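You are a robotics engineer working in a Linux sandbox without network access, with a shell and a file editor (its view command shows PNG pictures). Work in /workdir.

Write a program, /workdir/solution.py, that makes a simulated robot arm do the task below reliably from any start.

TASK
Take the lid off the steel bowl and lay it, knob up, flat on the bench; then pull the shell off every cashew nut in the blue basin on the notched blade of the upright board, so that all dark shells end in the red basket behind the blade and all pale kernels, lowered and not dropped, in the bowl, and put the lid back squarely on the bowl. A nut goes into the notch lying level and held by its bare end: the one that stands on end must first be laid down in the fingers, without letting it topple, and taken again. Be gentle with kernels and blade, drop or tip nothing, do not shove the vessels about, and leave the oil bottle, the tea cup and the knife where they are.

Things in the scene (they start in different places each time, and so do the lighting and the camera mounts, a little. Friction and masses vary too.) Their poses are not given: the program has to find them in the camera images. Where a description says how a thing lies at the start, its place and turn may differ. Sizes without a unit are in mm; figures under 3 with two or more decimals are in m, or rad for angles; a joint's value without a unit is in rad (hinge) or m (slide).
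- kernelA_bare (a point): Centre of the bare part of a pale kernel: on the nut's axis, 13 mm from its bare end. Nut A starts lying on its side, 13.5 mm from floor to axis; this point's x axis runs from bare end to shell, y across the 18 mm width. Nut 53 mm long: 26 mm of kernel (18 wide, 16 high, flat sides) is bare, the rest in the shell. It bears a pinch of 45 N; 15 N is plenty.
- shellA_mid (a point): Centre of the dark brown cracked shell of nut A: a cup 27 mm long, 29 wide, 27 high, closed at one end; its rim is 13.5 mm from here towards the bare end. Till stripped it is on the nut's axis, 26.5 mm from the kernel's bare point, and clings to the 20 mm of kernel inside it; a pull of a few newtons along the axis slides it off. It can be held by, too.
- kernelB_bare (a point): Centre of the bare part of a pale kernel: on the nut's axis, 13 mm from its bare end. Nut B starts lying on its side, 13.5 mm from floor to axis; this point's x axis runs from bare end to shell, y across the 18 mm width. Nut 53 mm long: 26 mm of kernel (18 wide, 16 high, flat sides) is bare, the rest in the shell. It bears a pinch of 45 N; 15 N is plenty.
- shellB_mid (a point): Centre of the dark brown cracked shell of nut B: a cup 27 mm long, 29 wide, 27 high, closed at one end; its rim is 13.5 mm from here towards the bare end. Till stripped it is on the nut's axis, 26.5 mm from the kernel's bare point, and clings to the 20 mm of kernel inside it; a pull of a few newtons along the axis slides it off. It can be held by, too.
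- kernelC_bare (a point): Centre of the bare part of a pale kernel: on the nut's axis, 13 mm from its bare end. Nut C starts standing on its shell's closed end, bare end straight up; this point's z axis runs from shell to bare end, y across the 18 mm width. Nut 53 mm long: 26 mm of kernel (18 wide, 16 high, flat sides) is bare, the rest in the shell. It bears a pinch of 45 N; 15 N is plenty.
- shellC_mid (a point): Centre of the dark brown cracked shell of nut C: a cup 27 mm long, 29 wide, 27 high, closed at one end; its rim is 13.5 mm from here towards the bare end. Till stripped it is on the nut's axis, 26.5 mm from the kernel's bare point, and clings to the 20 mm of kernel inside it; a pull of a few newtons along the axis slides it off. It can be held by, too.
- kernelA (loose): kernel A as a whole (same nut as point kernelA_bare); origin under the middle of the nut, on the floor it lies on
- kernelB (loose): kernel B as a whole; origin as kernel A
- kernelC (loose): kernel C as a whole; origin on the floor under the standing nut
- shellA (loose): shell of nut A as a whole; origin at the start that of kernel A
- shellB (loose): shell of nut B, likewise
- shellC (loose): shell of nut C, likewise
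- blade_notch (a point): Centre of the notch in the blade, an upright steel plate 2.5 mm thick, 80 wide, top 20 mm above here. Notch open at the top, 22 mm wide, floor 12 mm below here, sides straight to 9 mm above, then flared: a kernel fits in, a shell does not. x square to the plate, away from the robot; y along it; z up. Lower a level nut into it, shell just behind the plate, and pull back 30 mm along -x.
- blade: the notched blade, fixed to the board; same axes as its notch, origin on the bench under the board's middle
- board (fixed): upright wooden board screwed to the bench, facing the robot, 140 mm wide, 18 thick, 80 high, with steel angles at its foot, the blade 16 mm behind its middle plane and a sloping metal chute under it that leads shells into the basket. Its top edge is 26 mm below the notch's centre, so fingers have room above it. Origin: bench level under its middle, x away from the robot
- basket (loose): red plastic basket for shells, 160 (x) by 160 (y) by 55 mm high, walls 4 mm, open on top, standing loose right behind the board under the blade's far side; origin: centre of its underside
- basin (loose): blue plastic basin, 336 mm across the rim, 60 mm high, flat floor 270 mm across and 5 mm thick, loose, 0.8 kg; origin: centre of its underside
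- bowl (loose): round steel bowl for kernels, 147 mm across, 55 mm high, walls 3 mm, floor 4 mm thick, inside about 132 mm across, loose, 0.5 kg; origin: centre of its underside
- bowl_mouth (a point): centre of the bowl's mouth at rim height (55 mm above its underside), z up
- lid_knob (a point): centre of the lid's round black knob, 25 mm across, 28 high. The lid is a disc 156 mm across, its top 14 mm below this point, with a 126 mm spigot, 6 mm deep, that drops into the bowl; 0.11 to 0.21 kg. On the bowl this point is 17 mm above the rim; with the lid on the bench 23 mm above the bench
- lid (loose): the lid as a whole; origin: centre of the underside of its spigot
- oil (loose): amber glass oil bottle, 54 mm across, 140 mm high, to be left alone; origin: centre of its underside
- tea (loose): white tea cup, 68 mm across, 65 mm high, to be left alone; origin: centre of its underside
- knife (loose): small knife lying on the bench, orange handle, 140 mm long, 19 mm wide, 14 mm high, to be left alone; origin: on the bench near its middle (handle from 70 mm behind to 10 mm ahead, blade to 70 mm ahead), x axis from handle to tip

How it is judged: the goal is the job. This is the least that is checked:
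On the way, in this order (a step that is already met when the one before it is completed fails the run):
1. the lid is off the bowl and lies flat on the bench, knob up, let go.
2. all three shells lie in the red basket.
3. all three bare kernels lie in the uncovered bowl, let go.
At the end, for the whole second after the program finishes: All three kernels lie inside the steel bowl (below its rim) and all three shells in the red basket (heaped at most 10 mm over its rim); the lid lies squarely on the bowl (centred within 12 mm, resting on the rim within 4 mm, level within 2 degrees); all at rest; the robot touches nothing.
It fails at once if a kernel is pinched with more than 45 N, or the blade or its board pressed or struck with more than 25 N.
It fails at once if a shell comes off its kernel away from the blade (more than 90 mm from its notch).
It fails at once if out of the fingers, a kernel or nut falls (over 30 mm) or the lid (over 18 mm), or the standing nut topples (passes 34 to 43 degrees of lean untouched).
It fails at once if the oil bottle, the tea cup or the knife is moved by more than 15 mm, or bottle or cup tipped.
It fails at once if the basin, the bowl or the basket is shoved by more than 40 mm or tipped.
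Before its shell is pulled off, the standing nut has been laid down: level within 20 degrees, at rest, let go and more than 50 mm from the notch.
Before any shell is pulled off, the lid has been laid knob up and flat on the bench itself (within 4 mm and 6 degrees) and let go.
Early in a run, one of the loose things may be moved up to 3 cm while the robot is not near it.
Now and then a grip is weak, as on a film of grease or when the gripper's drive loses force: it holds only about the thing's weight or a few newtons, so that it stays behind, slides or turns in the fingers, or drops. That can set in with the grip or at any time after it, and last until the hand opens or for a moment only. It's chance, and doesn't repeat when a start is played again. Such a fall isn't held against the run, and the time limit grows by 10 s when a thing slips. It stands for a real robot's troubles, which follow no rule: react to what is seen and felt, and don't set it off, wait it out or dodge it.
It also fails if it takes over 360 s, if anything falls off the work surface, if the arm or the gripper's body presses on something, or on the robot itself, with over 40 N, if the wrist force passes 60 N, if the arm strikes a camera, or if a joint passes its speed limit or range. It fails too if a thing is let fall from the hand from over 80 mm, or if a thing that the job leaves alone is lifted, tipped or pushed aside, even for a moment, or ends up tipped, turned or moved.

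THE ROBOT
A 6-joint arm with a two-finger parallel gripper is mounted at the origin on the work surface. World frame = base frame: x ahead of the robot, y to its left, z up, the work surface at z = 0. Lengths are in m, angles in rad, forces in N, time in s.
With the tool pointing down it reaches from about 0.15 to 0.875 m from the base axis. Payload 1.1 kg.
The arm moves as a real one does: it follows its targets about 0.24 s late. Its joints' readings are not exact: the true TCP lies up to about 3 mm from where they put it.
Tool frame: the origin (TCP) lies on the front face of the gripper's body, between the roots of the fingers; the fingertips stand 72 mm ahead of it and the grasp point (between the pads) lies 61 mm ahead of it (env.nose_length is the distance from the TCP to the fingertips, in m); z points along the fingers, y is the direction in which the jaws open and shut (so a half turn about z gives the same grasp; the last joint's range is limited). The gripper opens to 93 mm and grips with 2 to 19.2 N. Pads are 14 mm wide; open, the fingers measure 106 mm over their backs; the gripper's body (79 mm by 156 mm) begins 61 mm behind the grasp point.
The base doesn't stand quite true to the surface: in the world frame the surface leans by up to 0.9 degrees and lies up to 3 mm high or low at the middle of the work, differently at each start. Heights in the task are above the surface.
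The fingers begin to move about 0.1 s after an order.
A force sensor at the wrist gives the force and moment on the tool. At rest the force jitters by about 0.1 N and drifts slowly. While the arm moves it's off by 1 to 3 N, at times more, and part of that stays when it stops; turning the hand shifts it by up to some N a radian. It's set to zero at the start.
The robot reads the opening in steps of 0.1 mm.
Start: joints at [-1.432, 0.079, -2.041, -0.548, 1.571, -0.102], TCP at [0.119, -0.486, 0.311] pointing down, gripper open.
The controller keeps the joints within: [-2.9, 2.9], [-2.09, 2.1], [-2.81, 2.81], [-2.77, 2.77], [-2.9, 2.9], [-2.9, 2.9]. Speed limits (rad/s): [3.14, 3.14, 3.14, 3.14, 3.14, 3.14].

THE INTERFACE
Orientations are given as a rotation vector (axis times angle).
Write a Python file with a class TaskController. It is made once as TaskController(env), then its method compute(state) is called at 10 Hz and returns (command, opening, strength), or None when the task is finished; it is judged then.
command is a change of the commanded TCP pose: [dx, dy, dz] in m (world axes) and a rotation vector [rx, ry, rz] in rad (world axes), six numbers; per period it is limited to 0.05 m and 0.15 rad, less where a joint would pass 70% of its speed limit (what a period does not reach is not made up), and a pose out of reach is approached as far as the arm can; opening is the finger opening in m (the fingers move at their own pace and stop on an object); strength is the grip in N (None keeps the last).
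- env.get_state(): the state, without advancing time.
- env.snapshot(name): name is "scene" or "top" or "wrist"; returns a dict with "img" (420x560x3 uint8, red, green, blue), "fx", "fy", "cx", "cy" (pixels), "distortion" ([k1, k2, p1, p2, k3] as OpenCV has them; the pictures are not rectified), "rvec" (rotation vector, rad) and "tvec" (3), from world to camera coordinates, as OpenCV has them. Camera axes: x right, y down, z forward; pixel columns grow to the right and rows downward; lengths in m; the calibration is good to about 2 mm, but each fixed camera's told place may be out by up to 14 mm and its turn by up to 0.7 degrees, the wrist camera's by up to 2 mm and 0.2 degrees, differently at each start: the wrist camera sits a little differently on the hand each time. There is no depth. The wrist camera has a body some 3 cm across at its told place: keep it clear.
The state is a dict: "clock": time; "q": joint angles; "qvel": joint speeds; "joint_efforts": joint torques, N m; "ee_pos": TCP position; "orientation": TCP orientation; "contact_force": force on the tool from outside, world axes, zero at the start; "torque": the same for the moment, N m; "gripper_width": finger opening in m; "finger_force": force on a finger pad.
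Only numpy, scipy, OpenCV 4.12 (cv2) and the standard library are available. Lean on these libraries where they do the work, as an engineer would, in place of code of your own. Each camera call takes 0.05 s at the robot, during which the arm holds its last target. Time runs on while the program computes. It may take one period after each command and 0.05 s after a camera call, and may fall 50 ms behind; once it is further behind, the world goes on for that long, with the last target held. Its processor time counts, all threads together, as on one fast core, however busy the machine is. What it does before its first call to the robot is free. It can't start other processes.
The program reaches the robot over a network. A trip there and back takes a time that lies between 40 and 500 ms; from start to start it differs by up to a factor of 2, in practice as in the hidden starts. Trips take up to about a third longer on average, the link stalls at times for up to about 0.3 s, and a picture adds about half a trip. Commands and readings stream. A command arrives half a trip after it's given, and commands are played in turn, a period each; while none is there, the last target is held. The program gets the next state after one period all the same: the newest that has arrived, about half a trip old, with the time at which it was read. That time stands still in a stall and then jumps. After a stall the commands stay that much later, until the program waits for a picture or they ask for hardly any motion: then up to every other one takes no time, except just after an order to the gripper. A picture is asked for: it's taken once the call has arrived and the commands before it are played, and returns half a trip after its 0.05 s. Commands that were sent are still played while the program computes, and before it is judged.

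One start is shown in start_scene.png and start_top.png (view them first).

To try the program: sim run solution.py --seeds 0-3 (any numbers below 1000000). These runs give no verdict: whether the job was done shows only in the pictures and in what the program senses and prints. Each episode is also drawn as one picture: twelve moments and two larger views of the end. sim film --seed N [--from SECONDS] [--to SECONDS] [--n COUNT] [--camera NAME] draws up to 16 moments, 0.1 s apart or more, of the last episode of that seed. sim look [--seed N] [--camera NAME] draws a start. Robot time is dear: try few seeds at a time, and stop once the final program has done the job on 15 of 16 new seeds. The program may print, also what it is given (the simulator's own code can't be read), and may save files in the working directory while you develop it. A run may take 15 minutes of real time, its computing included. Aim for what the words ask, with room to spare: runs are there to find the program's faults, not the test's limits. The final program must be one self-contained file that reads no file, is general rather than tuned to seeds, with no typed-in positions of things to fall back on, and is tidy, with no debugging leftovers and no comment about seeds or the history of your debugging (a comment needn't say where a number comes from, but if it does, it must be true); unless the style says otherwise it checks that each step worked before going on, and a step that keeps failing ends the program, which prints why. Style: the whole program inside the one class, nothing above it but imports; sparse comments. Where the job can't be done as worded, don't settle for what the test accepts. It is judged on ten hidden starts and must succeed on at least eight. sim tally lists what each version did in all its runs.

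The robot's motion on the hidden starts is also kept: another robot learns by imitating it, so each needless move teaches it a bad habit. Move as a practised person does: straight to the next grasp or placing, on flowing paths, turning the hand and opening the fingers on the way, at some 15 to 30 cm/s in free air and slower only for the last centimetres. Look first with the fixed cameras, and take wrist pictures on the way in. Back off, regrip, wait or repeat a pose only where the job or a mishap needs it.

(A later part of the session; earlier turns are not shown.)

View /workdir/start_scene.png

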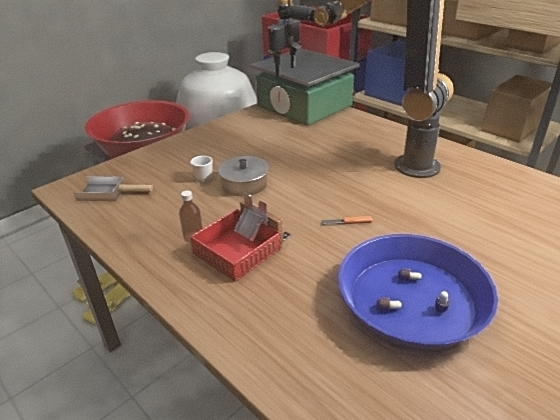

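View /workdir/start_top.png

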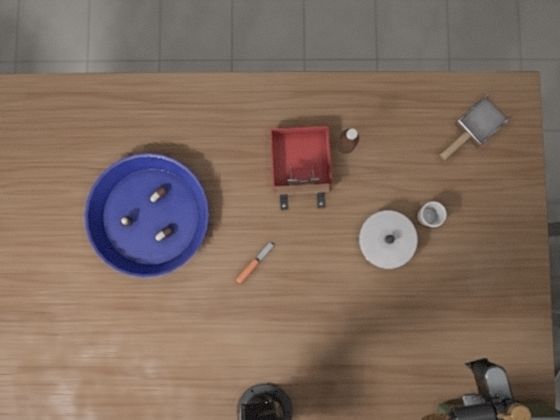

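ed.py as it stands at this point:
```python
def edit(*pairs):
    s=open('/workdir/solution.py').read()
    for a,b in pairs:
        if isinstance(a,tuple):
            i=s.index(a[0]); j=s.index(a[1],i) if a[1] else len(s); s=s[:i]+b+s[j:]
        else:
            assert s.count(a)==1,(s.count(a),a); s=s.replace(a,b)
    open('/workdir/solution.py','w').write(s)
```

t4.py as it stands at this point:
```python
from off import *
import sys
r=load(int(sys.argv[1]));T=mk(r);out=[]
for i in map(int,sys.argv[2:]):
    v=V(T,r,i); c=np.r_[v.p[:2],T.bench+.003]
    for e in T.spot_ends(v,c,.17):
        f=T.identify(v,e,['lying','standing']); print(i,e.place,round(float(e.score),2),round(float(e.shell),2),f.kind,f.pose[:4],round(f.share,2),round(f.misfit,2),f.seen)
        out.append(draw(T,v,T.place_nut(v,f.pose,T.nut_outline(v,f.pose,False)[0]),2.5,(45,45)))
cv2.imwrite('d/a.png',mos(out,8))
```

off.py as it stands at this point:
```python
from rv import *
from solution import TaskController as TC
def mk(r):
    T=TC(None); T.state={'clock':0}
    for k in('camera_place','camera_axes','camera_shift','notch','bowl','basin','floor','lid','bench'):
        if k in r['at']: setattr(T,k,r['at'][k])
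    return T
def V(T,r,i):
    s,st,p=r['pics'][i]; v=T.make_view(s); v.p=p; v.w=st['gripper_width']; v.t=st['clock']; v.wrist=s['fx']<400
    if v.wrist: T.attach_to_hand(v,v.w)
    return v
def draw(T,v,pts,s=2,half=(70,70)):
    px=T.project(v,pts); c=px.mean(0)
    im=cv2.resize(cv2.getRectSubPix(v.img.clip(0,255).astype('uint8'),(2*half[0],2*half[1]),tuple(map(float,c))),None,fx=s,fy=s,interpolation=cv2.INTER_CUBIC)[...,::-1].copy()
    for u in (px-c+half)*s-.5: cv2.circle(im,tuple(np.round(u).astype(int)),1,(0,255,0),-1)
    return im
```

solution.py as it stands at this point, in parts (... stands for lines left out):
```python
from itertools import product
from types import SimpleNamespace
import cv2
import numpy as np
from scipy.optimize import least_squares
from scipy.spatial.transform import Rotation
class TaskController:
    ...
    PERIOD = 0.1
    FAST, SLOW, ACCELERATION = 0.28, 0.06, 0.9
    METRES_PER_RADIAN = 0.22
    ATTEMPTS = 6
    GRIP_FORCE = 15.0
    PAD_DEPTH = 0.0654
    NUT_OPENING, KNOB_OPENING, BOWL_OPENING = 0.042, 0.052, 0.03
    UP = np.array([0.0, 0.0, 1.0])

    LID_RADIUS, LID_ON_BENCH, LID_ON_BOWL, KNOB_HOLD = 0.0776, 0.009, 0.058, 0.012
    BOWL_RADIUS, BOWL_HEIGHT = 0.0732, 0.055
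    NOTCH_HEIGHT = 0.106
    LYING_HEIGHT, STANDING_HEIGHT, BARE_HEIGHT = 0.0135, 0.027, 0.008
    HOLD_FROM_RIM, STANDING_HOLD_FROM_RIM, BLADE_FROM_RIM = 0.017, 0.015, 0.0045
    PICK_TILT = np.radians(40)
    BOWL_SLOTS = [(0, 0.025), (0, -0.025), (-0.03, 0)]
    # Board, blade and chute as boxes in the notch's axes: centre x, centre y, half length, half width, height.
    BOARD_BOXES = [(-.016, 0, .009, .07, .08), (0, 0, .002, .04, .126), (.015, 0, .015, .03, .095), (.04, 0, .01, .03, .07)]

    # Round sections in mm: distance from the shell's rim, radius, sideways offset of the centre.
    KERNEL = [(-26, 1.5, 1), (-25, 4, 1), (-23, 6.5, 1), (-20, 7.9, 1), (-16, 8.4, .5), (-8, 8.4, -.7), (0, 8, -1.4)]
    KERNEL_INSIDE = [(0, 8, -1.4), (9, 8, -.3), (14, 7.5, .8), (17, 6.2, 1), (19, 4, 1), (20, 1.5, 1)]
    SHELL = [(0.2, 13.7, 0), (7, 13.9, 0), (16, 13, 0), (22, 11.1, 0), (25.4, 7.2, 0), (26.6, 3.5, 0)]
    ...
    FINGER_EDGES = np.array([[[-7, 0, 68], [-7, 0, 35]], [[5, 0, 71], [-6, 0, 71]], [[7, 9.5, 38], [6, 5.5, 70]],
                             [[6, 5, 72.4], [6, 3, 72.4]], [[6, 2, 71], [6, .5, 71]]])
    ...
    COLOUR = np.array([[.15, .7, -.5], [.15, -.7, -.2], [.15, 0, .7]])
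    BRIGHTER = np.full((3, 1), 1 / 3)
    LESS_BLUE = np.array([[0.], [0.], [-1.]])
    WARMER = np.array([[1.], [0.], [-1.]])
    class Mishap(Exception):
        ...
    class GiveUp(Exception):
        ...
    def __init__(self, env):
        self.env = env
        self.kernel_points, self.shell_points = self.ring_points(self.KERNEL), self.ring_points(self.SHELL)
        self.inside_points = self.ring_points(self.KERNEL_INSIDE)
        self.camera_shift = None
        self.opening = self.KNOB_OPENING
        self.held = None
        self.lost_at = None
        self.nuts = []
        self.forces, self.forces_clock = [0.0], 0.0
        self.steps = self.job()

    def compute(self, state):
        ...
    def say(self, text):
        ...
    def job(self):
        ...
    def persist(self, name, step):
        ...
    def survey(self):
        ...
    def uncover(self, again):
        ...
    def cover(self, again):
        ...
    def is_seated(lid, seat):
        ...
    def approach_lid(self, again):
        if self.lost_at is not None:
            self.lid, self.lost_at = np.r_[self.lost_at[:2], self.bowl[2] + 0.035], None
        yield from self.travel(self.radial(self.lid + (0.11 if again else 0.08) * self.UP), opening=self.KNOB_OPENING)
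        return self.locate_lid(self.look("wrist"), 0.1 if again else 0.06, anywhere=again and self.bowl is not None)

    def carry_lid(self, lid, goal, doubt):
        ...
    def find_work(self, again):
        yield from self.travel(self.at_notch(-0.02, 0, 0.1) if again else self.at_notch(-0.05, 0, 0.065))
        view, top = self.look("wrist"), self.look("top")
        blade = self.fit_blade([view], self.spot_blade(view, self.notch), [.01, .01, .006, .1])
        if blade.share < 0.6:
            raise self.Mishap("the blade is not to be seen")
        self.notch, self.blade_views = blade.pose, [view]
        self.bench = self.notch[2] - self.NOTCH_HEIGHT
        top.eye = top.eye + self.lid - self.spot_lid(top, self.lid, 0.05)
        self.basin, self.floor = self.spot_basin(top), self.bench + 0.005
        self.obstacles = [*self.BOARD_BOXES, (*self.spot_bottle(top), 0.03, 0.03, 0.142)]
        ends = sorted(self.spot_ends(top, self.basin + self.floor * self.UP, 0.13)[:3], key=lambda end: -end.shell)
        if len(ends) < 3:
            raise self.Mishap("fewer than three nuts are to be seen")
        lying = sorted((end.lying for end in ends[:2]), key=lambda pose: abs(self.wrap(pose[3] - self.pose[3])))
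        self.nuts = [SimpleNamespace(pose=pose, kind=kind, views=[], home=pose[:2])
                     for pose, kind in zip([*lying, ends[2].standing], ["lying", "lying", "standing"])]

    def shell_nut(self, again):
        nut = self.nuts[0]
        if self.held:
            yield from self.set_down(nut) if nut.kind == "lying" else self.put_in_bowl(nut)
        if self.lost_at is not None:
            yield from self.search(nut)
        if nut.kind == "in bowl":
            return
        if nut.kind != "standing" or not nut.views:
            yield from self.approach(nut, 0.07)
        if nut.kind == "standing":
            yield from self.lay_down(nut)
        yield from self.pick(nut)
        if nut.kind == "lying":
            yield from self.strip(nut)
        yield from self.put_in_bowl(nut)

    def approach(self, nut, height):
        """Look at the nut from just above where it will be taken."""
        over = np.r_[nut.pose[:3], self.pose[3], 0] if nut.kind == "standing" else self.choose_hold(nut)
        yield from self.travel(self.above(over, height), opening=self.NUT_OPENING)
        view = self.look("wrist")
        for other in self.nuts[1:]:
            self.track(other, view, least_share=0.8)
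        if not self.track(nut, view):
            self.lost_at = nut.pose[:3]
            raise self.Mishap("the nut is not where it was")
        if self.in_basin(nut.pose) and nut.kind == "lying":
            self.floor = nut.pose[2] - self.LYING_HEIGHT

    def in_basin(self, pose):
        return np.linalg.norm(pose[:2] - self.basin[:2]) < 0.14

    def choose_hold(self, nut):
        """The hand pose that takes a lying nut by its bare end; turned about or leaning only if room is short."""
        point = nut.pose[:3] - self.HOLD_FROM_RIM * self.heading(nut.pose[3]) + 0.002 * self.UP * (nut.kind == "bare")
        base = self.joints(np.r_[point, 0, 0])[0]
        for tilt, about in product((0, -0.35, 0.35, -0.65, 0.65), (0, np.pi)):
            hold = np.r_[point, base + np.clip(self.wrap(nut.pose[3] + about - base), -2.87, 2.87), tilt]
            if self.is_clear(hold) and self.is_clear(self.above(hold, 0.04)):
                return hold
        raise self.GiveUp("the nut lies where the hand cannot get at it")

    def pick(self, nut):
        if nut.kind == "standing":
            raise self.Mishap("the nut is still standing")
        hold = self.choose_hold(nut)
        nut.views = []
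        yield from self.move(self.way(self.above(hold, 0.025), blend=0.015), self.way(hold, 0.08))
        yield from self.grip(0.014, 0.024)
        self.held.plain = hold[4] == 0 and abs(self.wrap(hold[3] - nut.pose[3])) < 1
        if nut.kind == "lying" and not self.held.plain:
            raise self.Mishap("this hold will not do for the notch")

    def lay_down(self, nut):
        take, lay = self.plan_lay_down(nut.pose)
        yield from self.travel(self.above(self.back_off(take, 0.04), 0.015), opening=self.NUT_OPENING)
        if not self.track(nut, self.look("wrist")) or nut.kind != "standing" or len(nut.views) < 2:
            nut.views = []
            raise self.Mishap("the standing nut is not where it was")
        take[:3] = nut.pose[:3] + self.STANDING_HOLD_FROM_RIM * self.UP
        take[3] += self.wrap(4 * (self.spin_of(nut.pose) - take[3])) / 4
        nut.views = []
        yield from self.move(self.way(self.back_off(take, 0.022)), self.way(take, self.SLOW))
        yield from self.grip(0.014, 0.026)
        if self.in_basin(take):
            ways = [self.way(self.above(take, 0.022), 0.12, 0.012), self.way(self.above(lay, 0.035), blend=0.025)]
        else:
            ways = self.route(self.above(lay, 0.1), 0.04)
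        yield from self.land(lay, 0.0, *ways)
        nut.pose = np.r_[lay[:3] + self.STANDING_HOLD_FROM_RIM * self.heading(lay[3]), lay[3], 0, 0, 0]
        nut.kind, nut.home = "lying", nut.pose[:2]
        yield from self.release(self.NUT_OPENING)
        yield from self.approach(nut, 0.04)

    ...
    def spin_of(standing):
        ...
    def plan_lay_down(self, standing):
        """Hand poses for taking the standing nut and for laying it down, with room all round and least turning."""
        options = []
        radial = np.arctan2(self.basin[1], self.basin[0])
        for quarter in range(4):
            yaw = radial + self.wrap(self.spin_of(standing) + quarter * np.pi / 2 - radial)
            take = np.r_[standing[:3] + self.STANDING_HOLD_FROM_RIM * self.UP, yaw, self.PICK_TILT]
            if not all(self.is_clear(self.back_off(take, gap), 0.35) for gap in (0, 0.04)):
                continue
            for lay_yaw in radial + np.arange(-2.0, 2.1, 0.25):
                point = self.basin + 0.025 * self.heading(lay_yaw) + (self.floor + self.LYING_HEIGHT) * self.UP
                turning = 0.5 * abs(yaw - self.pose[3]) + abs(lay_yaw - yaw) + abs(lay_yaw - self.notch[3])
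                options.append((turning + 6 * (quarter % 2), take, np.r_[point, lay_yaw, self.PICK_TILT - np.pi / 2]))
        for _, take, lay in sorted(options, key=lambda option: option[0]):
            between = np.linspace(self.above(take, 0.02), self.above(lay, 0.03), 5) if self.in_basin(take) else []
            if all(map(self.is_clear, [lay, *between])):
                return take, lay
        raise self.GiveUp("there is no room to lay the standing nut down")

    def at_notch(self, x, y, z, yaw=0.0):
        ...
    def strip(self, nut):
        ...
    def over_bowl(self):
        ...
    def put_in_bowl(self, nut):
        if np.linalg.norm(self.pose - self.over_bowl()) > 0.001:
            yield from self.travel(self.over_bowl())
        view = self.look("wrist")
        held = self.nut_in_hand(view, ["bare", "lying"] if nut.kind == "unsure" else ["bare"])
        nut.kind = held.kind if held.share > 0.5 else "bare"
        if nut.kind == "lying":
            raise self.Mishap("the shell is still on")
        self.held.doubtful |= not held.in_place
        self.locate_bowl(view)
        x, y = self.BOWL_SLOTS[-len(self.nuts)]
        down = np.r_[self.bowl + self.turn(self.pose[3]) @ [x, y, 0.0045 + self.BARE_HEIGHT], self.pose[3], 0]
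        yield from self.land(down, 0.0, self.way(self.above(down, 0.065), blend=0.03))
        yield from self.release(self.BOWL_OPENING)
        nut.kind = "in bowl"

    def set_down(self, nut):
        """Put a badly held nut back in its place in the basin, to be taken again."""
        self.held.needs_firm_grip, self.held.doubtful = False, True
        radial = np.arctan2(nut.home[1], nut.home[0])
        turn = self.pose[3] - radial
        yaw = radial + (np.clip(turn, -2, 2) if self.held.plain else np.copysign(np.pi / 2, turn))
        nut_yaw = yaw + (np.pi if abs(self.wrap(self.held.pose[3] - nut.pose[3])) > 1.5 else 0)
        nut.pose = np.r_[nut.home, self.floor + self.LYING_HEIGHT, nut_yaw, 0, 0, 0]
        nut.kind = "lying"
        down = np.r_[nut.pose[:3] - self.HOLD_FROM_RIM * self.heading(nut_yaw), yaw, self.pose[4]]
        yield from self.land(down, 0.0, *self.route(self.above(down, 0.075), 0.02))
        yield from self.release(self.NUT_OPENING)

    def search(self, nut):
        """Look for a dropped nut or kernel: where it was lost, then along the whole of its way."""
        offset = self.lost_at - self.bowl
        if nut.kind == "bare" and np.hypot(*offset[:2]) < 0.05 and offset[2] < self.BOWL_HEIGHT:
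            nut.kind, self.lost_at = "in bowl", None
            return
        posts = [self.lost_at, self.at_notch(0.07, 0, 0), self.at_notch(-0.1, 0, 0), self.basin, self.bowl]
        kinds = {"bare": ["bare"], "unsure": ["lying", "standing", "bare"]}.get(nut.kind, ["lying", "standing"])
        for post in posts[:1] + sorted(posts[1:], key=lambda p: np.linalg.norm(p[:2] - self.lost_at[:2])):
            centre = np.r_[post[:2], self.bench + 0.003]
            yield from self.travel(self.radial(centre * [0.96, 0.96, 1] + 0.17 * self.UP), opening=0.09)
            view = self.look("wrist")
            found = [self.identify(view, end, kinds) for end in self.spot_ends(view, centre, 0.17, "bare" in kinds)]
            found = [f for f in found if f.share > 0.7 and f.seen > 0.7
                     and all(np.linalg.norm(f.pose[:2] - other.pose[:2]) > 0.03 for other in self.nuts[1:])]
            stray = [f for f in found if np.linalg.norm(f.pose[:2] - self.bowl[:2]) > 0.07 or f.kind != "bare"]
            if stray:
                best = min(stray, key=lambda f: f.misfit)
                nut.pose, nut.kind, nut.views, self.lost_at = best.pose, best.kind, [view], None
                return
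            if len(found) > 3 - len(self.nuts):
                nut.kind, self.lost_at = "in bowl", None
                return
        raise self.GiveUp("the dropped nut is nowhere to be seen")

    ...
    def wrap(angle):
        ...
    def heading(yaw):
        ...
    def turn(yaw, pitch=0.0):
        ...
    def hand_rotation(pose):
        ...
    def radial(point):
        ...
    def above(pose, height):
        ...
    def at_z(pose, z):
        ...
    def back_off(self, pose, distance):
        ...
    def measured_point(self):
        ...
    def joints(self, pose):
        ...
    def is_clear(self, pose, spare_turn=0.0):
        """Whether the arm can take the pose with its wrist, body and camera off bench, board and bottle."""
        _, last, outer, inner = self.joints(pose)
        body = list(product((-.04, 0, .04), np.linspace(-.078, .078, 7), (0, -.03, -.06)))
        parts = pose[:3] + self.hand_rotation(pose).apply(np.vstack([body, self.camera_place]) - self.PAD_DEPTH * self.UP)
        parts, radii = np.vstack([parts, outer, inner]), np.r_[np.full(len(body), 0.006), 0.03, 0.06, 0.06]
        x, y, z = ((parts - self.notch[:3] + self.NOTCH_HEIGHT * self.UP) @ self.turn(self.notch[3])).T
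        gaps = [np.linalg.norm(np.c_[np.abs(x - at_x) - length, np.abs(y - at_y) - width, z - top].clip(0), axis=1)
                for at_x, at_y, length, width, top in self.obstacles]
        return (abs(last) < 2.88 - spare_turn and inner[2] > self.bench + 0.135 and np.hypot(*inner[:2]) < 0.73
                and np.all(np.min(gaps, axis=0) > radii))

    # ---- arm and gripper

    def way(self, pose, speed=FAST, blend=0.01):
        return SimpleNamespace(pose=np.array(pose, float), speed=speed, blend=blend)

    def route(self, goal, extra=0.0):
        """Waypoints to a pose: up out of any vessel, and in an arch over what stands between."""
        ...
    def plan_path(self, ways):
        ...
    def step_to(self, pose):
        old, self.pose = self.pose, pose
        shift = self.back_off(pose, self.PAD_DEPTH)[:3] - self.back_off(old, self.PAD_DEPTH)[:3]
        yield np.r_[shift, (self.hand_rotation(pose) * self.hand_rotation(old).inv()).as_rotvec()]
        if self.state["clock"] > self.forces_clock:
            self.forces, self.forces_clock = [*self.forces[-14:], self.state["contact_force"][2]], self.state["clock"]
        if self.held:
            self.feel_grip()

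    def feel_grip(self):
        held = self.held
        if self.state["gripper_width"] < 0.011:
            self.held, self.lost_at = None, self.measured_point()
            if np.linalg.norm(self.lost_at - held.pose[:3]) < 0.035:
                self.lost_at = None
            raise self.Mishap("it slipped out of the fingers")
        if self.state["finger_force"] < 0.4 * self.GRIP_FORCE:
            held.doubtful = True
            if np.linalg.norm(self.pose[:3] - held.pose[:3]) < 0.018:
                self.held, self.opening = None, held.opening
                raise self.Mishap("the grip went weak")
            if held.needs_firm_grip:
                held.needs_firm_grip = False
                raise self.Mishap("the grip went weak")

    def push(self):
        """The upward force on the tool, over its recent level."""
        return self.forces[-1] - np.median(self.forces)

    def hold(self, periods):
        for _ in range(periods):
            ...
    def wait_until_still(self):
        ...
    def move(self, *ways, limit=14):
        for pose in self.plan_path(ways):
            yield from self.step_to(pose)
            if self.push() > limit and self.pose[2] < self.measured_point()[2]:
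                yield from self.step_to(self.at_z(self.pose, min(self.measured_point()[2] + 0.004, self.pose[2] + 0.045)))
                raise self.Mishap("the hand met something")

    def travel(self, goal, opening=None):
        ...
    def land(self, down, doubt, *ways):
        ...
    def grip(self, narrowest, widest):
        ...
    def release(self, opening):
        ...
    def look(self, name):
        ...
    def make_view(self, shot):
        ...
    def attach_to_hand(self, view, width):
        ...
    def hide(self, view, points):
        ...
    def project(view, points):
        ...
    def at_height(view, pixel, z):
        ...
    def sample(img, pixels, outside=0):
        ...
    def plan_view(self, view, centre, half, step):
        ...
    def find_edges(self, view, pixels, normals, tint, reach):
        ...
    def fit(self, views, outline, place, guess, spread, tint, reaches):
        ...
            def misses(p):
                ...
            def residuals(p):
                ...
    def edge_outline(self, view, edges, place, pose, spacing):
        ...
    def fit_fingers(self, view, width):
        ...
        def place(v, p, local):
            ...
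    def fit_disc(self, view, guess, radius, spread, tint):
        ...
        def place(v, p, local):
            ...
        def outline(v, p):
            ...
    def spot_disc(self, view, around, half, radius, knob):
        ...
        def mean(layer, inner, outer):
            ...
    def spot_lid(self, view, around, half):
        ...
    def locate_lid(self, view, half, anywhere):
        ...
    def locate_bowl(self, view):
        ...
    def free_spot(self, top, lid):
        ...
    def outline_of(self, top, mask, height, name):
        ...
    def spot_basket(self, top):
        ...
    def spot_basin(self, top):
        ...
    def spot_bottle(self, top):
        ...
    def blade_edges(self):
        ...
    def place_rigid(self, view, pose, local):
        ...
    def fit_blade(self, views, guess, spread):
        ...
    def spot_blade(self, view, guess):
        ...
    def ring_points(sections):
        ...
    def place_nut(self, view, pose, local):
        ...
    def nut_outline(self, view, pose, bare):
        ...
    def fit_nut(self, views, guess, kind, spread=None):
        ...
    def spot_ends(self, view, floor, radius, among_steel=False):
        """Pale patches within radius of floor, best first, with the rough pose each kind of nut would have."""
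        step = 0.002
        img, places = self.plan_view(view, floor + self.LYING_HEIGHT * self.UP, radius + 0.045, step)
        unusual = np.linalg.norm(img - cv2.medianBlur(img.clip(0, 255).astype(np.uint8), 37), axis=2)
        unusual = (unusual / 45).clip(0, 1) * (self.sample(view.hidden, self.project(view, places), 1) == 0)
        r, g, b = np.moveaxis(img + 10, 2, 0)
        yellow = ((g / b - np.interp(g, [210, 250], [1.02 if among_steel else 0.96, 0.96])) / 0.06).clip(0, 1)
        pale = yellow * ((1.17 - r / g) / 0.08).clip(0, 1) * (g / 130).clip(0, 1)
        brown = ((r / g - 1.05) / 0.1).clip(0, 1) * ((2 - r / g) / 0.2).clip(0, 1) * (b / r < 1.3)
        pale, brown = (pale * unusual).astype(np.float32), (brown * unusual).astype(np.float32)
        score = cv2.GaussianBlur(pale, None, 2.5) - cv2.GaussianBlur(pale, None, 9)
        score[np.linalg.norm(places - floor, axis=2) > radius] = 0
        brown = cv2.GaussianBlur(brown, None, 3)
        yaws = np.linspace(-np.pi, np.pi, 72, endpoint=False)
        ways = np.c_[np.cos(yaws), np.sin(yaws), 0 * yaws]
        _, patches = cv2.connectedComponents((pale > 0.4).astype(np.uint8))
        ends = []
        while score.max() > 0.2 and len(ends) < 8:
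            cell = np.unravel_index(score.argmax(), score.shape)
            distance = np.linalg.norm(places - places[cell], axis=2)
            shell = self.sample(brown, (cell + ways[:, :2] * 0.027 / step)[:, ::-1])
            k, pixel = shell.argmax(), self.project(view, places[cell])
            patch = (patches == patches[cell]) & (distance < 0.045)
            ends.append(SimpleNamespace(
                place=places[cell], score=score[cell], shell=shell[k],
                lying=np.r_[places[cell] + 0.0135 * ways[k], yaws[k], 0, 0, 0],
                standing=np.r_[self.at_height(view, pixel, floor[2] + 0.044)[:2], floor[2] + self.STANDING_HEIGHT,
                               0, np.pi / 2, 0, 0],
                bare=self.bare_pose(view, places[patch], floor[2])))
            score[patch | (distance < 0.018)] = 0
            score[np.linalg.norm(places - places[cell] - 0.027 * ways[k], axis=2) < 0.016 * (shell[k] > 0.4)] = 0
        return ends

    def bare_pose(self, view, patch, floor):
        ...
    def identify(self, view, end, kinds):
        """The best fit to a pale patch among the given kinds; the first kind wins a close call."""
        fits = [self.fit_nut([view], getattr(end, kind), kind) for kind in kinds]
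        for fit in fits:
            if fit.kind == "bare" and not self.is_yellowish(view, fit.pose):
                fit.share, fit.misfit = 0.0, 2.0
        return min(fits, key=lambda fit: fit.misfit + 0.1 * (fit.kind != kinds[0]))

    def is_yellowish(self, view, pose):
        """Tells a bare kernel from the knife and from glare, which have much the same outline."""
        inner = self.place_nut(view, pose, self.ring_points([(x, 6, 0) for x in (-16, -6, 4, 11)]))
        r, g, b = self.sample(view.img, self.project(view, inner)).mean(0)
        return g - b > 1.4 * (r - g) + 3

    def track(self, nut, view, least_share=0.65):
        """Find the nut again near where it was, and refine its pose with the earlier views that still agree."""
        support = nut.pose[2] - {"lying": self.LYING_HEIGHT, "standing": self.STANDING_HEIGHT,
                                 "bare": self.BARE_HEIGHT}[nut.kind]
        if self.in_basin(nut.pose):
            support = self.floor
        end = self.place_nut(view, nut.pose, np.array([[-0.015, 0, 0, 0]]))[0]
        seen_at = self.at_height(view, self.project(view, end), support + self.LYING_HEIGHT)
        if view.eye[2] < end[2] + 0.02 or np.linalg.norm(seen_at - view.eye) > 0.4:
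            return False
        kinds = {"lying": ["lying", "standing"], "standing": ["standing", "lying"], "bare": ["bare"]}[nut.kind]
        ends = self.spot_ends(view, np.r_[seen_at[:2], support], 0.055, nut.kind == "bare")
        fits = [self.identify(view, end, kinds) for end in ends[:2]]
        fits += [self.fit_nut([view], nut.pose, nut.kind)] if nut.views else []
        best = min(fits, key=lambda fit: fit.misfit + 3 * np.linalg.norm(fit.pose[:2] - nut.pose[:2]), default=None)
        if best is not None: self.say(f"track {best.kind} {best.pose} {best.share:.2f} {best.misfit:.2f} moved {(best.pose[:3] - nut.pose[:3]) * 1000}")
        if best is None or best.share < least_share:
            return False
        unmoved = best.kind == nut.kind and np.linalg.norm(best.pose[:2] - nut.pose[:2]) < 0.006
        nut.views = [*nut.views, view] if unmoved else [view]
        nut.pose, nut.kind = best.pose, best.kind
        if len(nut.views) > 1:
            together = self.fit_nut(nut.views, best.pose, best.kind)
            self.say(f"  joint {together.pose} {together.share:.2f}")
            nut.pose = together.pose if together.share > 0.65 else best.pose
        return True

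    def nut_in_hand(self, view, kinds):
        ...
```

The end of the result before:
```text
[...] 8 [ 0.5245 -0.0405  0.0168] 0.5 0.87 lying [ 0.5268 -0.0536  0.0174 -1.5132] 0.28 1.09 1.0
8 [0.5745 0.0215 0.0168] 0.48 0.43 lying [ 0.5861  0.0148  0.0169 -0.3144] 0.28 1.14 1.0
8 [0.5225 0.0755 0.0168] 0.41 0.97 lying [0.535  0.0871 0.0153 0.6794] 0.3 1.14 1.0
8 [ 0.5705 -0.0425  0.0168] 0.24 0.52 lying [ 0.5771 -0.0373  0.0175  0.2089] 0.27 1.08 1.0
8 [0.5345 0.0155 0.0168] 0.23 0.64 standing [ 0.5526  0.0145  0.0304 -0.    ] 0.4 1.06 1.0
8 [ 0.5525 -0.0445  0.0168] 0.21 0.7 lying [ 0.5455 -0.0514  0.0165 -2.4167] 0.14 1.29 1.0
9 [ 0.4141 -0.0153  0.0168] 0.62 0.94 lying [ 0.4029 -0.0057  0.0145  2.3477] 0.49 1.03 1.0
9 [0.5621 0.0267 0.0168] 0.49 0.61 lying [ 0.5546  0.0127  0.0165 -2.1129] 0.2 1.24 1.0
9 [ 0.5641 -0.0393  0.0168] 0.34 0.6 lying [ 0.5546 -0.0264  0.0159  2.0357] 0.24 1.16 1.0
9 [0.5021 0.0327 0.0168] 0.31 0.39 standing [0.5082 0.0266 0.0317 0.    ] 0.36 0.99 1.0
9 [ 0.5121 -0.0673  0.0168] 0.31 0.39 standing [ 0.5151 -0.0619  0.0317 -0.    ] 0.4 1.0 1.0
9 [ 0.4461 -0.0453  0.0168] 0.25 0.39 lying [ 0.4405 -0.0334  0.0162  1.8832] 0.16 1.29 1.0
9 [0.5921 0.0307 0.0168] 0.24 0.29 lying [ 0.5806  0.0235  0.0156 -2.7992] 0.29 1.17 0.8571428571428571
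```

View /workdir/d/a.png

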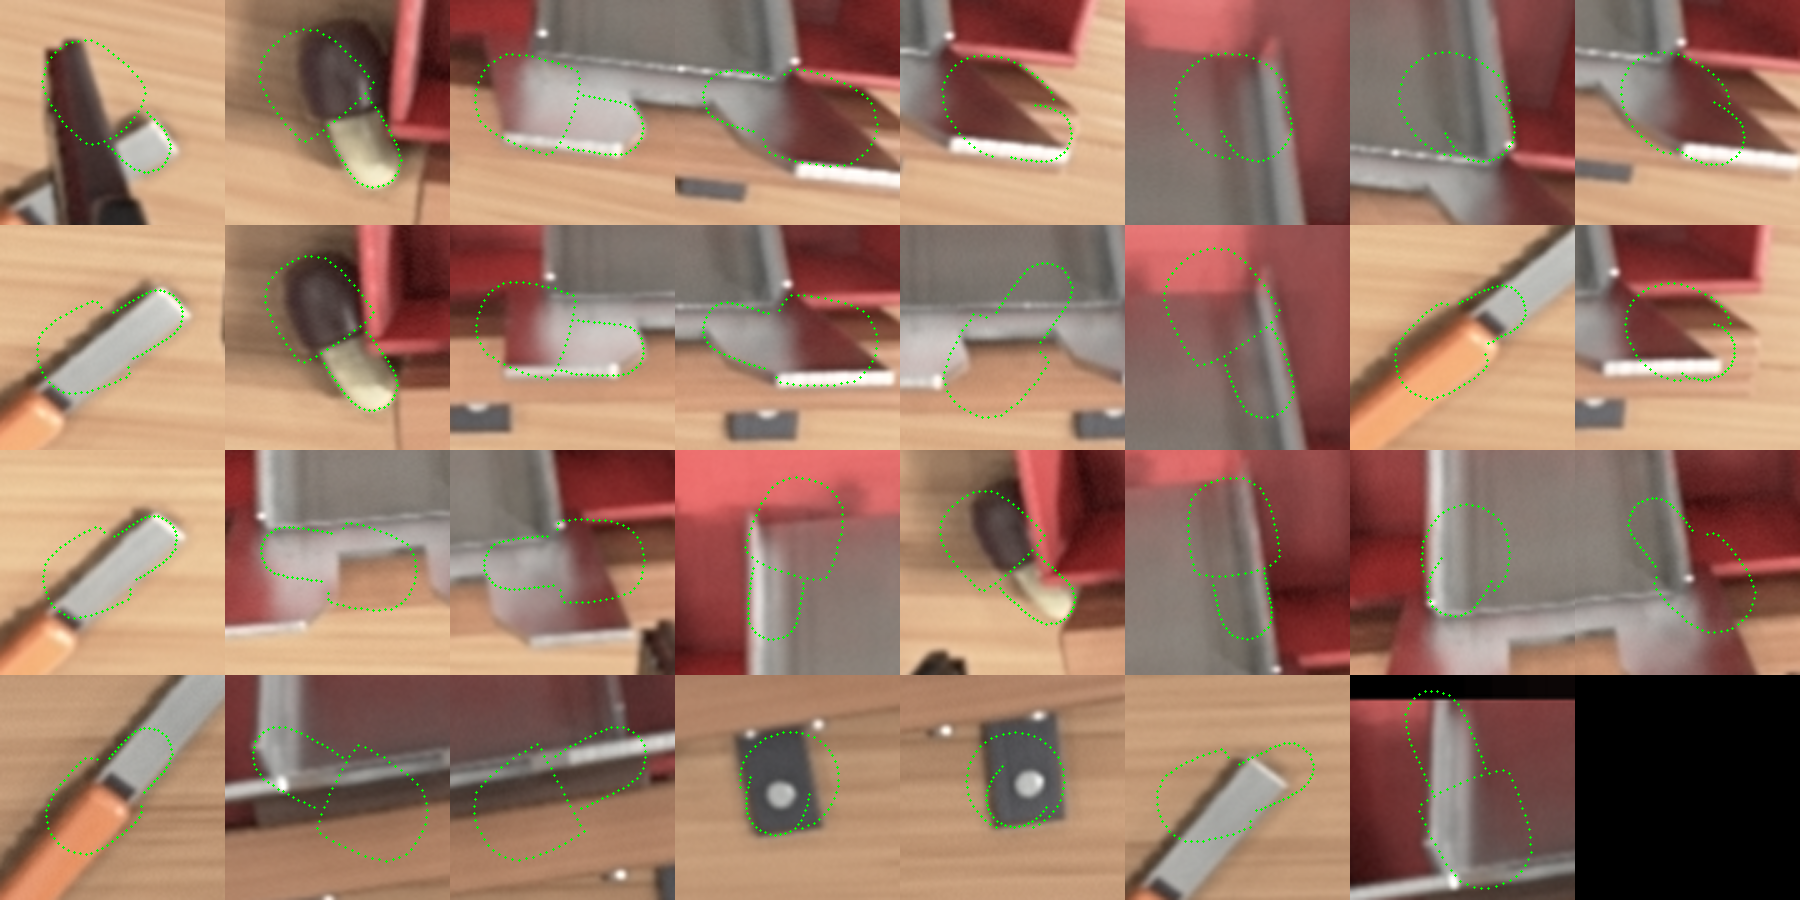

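```bash
cd /workdir; python3 - <<'E'
from ed import edit
edit(
("    LYING_HEIGHT, STANDING_HEIGHT, BARE_HEIGHT = 0.0135, 0.027, 0.008\n",'    # Height of a nut pose above what the nut rests on.\n    HEIGHT = {"lying": 0.0135, "standing": 0.027, "bare": 0.008}\n'),
("        self.obstacles = [*self.BOARD_BOXES, (*self.spot_bottle(top), 0.03, 0.03, 0.142)]\n",
'''        x, y, _ = (self.spot_basket(self.first_top)[0] + self.first_top_error - self.notch[:3]) @ self.turn(self.notch[3])
        self.obstacles = [*self.BOARD_BOXES, (*self.spot_bottle(top), 0.03, 0.03, 0.142),
                          *[(x + side, y, 0.002, 0.08, 0.055) for side in (-0.078, 0.078)],
                          *[(x, y + side, 0.08, 0.002, 0.055) for side in (-0.078, 0.078)]]
'''),
('''        x, y, _ = (self.spot_basket(self.first_top)[0] + self.first_top_error - self.notch[:3]) @ self.turn(self.notch[3])
''','''        x, y, _ = (self.spot_basket(view if False else top)[0] - self.notch[:3]) @ self.turn(self.notch[3])
'''),
("view if False else top","top"),
(('''        if nut.kind != "standing" or not nut.views:''',"    def approach("),'''        if not (nut.kind == "standing" and nut.views and self.in_basin(nut.pose)):
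            yield from self.approach(nut, 0.07)
        for _ in range(3):
            if nut.kind == "standing" and self.in_basin(nut.pose):
                yield from self.lay_down(nut)
                continue
            yield from self.pick(nut)
            if self.held.plain:
                break
            yield from self.set_down(nut)
            yield from self.approach(nut, 0.04)
        else:
            raise self.Mishap("the nut will not lie so that it can be taken by its bare end")
        if nut.kind == "lying":
            yield from self.strip(nut)
        yield from self.put_in_bowl(nut)

'''),
('yield from self.set_down(nut) if nut.kind == "lying" else self.put_in_bowl(nut)',
 'for_bowl = self.held.plain and nut.kind != "lying"\n            yield from self.put_in_bowl(nut) if for_bowl else self.set_down(nut)'),
('''        over = np.r_[nut.pose[:3], self.pose[3], 0] if nut.kind == "standing" else self.choose_hold(nut)
        yield from self.travel(self.above(over, height), opening=self.NUT_OPENING)
''','''        if nut.kind == "standing" and self.in_basin(nut.pose):
            over, opening = np.r_[nut.pose[:3], self.pose[3], 0], self.NUT_OPENING
        else:
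            over, opening, _ = self.choose_hold(nut)
        yield from self.travel(self.above(over, height if self.in_basin(over) else 0.09), max(opening, self.NUT_OPENING))
'''),
(("    def choose_hold(","    def lay_down("),'''    def choose_hold(self, nut):
        """Hand pose, opening, and whether it is the plain hold by the bare end; others serve where room is short."""
        along, yaw = self.heading(nut.pose[3]), nut.pose[3]
        point = nut.pose[:3] + 0.002 * self.UP * (nut.kind == "bare")
        snug = 0.032
        if nut.kind == "standing":
            holds = [(point + self.STANDING_HOLD_FROM_RIM * self.UP, self.spin_of(nut.pose) + k * np.pi / 2, snug)
                     for k in range(4)]
        else:
            end, middle = point - self.HOLD_FROM_RIM * along, point - 0.003 * along * (nut.kind == "bare")
            holds = [(end, yaw, self.NUT_OPENING), (end, yaw, snug), (end, yaw + np.pi, snug),
                     (middle, yaw + np.pi / 2, 0.066), (middle, yaw - np.pi / 2, 0.066)]
        base = self.joints(np.r_[point, 0, 0])[0]
        for margin, tilt, (k, (point, yaw, opening)) in product((1, 0), (0, -0.35, 0.35, -0.65, 0.65), enumerate(holds)):
            hold = np.r_[point, base + np.clip(self.wrap(yaw - base), -2.87, 2.87), tilt]
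            if self.is_clear(hold) and self.is_clear(self.above(hold, 0.04)) and self.finger_room(hold, opening) > 0.003 * margin:
                return hold, opening, nut.kind != "standing" and k < 2 and tilt == 0
        raise self.GiveUp("the nut lies where the hand cannot get at it")

    def pick(self, nut):
        hold, self.opening, plain = self.choose_hold(nut)
        nut.views = []
        if self.in_basin(hold):
            yield from self.move(self.way(self.above(hold, 0.025), blend=0.015), self.way(hold, 0.08))
        else:
            yield from self.move(self.way(self.above(hold, 0.075)), self.way(hold, 0.04), limit=6)
        yield from self.grip(0.014, self.opening - 0.007)
        self.held.plain = plain

'''),
(('''        if self.in_basin(take):
            ways''',"        nut.pose = np.r_[lay[:3]"),'''        yield from self.land(lay, 0.0, self.way(self.above(take, 0.022), 0.12, 0.012),
                             self.way(self.above(lay, 0.035), blend=0.025))
'''),
("5) if self.in_basin(take) else []","5)"),
(("        radial = np.arctan2(nut.home[1]","    def search("),'''        taken = self.held.pose
        radial = np.arctan2(nut.home[1], nut.home[0])
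        turn = taken[3] - radial
        yaw = radial + (np.clip(turn, -2, 2) if self.held.plain else np.copysign(np.pi / 2, turn))
        offset = self.turn(yaw - taken[3]) @ (taken[:3] - nut.pose[:3])
        nut.pose = np.r_[nut.home, self.floor + self.HEIGHT[nut.kind], nut.pose[3] + yaw - taken[3], nut.pose[4:]]
        down = np.r_[nut.pose[:3] + offset, yaw, taken[4]]
        yield from self.land(down, 0.0, *self.route(self.above(down, 0.075), 0.04 if nut.kind == "standing" else 0.015))
        yield from self.release(max(self.held.opening, self.NUT_OPENING))

'''),
("self.at_notch(0.07, 0, 0), self.at_notch(-0.1, 0, 0)","self.at_notch(0.1, 0, 0), self.at_notch(-0.08, 0, 0)"),
("self.radial(centre * [0.96, 0.96, 1] + 0.17 * self.UP), opening=0.09)\n","self.radial(centre + 0.17 * self.UP), 0.09)\n            yield from self.wait_until_still()\n"),
('self.spot_ends(view, centre, 0.17, "bare" in kinds)]','self.spot_ends(view, centre, 0.17, among_steel=True)]'),
("if f.share > 0.7 and f.seen > 0.7","if f.share > 0.55 and f.seen > 0.7"),
(("        x, y, z = ((parts - self.notch","    # ---- arm and gripper"),'''        return (abs(last) < 2.88 - spare_turn and inner[2] > self.bench + 0.135 and np.hypot(*inner[:2]) < 0.74
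                and np.all(self.gaps(parts) > radii))

    def gaps(self, points):
        x, y, z = ((points - self.notch[:3] + self.NOTCH_HEIGHT * self.UP) @ self.turn(self.notch[3])).T
        return np.min([np.linalg.norm(np.c_[np.abs(x - at_x) - length, np.abs(y - at_y) - width, z - top].clip(0), axis=1)
                       for at_x, at_y, length, width, top in self.obstacles], axis=0)

    def finger_room(self, pose, opening):
        """How near the open fingers come to board, basket, bottle, or the wall of bowl or basin."""
        fingers = [(x, side * (opening / 2 + y), z) for side in (1, -1) for x in (-.007, 0, .007)
                   for z, thick in ((.007, .0065), (-.02, .009), (-.045, .015)) for y in np.linspace(0, thick, 4)]
        points = pose[:3] + self.hand_rotation(pose).apply(fingers)
        height = points[:, 2] - self.bench
        basin_wall = np.interp(height, [0.005, 0.06], [0.136, 0.166])
        to_basin = np.abs(np.linalg.norm(points[:, :2] - self.basin[:2], axis=1) - basin_wall) - 0.002
        to_bowl = np.abs(np.linalg.norm(points[:, :2] - self.bowl[:2], axis=1) - 0.07) - 0.004
        return min(self.gaps(points).min(), np.minimum(to_basin, to_bowl)[height < 0.062].min(initial=1))

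'''),
("        if self.held:\n            self.feel_grip()","        if self.held:\n            yield from self.feel_grip()"),
('''                self.lost_at = None
            raise''','''                self.lost_at = None
            yield from self.recoil(0.01)
            raise'''),
('''                yield from self.step_to(self.at_z(self.pose, min(self.measured_point()[2] + 0.004, self.pose[2] + 0.045)))
''','''                yield from self.recoil(0.004)
'''),
("    def push(self):",'''    def recoil(self, height):
        """Take back the part of a descent that the arm has been told but has not yet made."""
        z = self.measured_point()[2] + height
        while self.pose[2] < z:
            yield from self.step_to(self.at_z(self.pose, min(z, self.pose[2] + 0.035)))

    def push(self):'''),
("* (b / r < 1.3)\n","* (b / r < 1.3)\n        brown *= np.interp(g / b, [1.15, 1.3], [1, 0.5])\n"),
(("        fits = [self.fit_nut([view], getattr(end, kind), kind)","    def track("),'''        fits = [self.fit_nut([view], getattr(end, kind), kind) for kind in kinds]
        if "lying" in kinds and max(fit.share for fit in fits) < 0.8:
            for yaw in end.lying[3] + np.array([-0.3, 0.3]):
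                fits.append(self.fit_nut([view], np.r_[end.place + 0.0135 * self.heading(yaw), yaw, 0, 0, 0], "lying"))
        for fit in fits:
            if not self.in_basin(fit.pose) and not self.is_yellowish(view, fit.pose):
                fit.share, fit.misfit = 0.0, 2.0
        return min(fits, key=lambda fit: fit.misfit + 0.1 * (fit.kind != kinds[0]))

    def is_yellowish(self, view, pose):
        """Tells a kernel from the knife, the blade and glare."""
        inner = self.place_nut(view, pose, self.ring_points([(x, 5, 0) for x in (-20, -16, -12)]))
        r, g, b = self.sample(view.img, self.project(view, inner)).mean(0)
        return g - b > 1.4 * (r - g) + 3

'''),
(("        support = nut.pose[2] - {","        end = self.place_nut"),'''        support = self.floor if self.in_basin(nut.pose) else nut.pose[2] - self.HEIGHT[nut.kind]
'''),
('0.055, nut.kind == "bare")','0.055, among_steel=not self.in_basin(nut.pose))'),
("least_share=0.65","least_share=0.55"),
)
s=open('solution.py').read()
for a,b in(("LYING_HEIGHT",'HEIGHT["lying"]'),("STANDING_HEIGHT",'HEIGHT["standing"]'),("BARE_HEIGHT",'HEIGHT["bare"]')): s=s.replace(a,b)
s=s.replace(", opening=self.",", self.")
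open('solution.py','w').write(s)
E
python3 t4.py -1 6 7 8 | awk '$(NF-2)>0.3'; python3 - <<'E'
from off import *
for k in(-1,-2,-3,-4):
    r=load(k);T=mk(r); i=[i for i,p in enumerate(r['pics']) if p[0]['fx']>500][1]; top=V(T,r,i)
    top0=V(T,r,0)
    f=lambda t:(T.spot_basket(t)[0]-T.notch[:3])@T.turn(T.notch[3])
    print(f(top),f(top0),[(round(float(e.score),2),round(float(e.shell),2)) for e in T.spot_ends(top,T.spot_basin(top)+[0,0,T.floor],.13)])
E
```

```text
6 [0.5248 0.0757 0.0168] 0.61 0.95 lying [0.5382 0.0804 0.0134 0.4421] 0.86 0.38 1.0
7 [ 0.4422 -0.0343  0.0168] 0.63 0.32 lying [ 0.4283 -0.0261  0.015   2.4375] 0.54 0.84 1.0
7 [0.5242 0.0757 0.0168] 0.6 0.95 lying [0.5376 0.0808 0.0117 0.4495] 0.8 0.41 1.0
[ 0.0787  0.0108 -0.1063] [ 0.0786  0.0116 -0.1063] [(0.69, 0.01), (0.66, 0.71), (0.6, 0.84)]
[ 0.0589  0.0049 -0.1053] [ 0.0579  0.0045 -0.1053] [(0.66, 0.75), (0.65, 0.8), (0.64, 0.0)]
[ 0.0934  0.0073 -0.1052] [ 0.0878  0.0062 -0.1052] [(0.67, 0.88), (0.63, 0.81), (0.59, 0.01)]
[ 0.0757 -0.0026 -0.1068] [ 0.0755 -0.0047 -0.1068] [(0.67, 0.83), (0.67, 0.0), (0.66, 0.76)]
```

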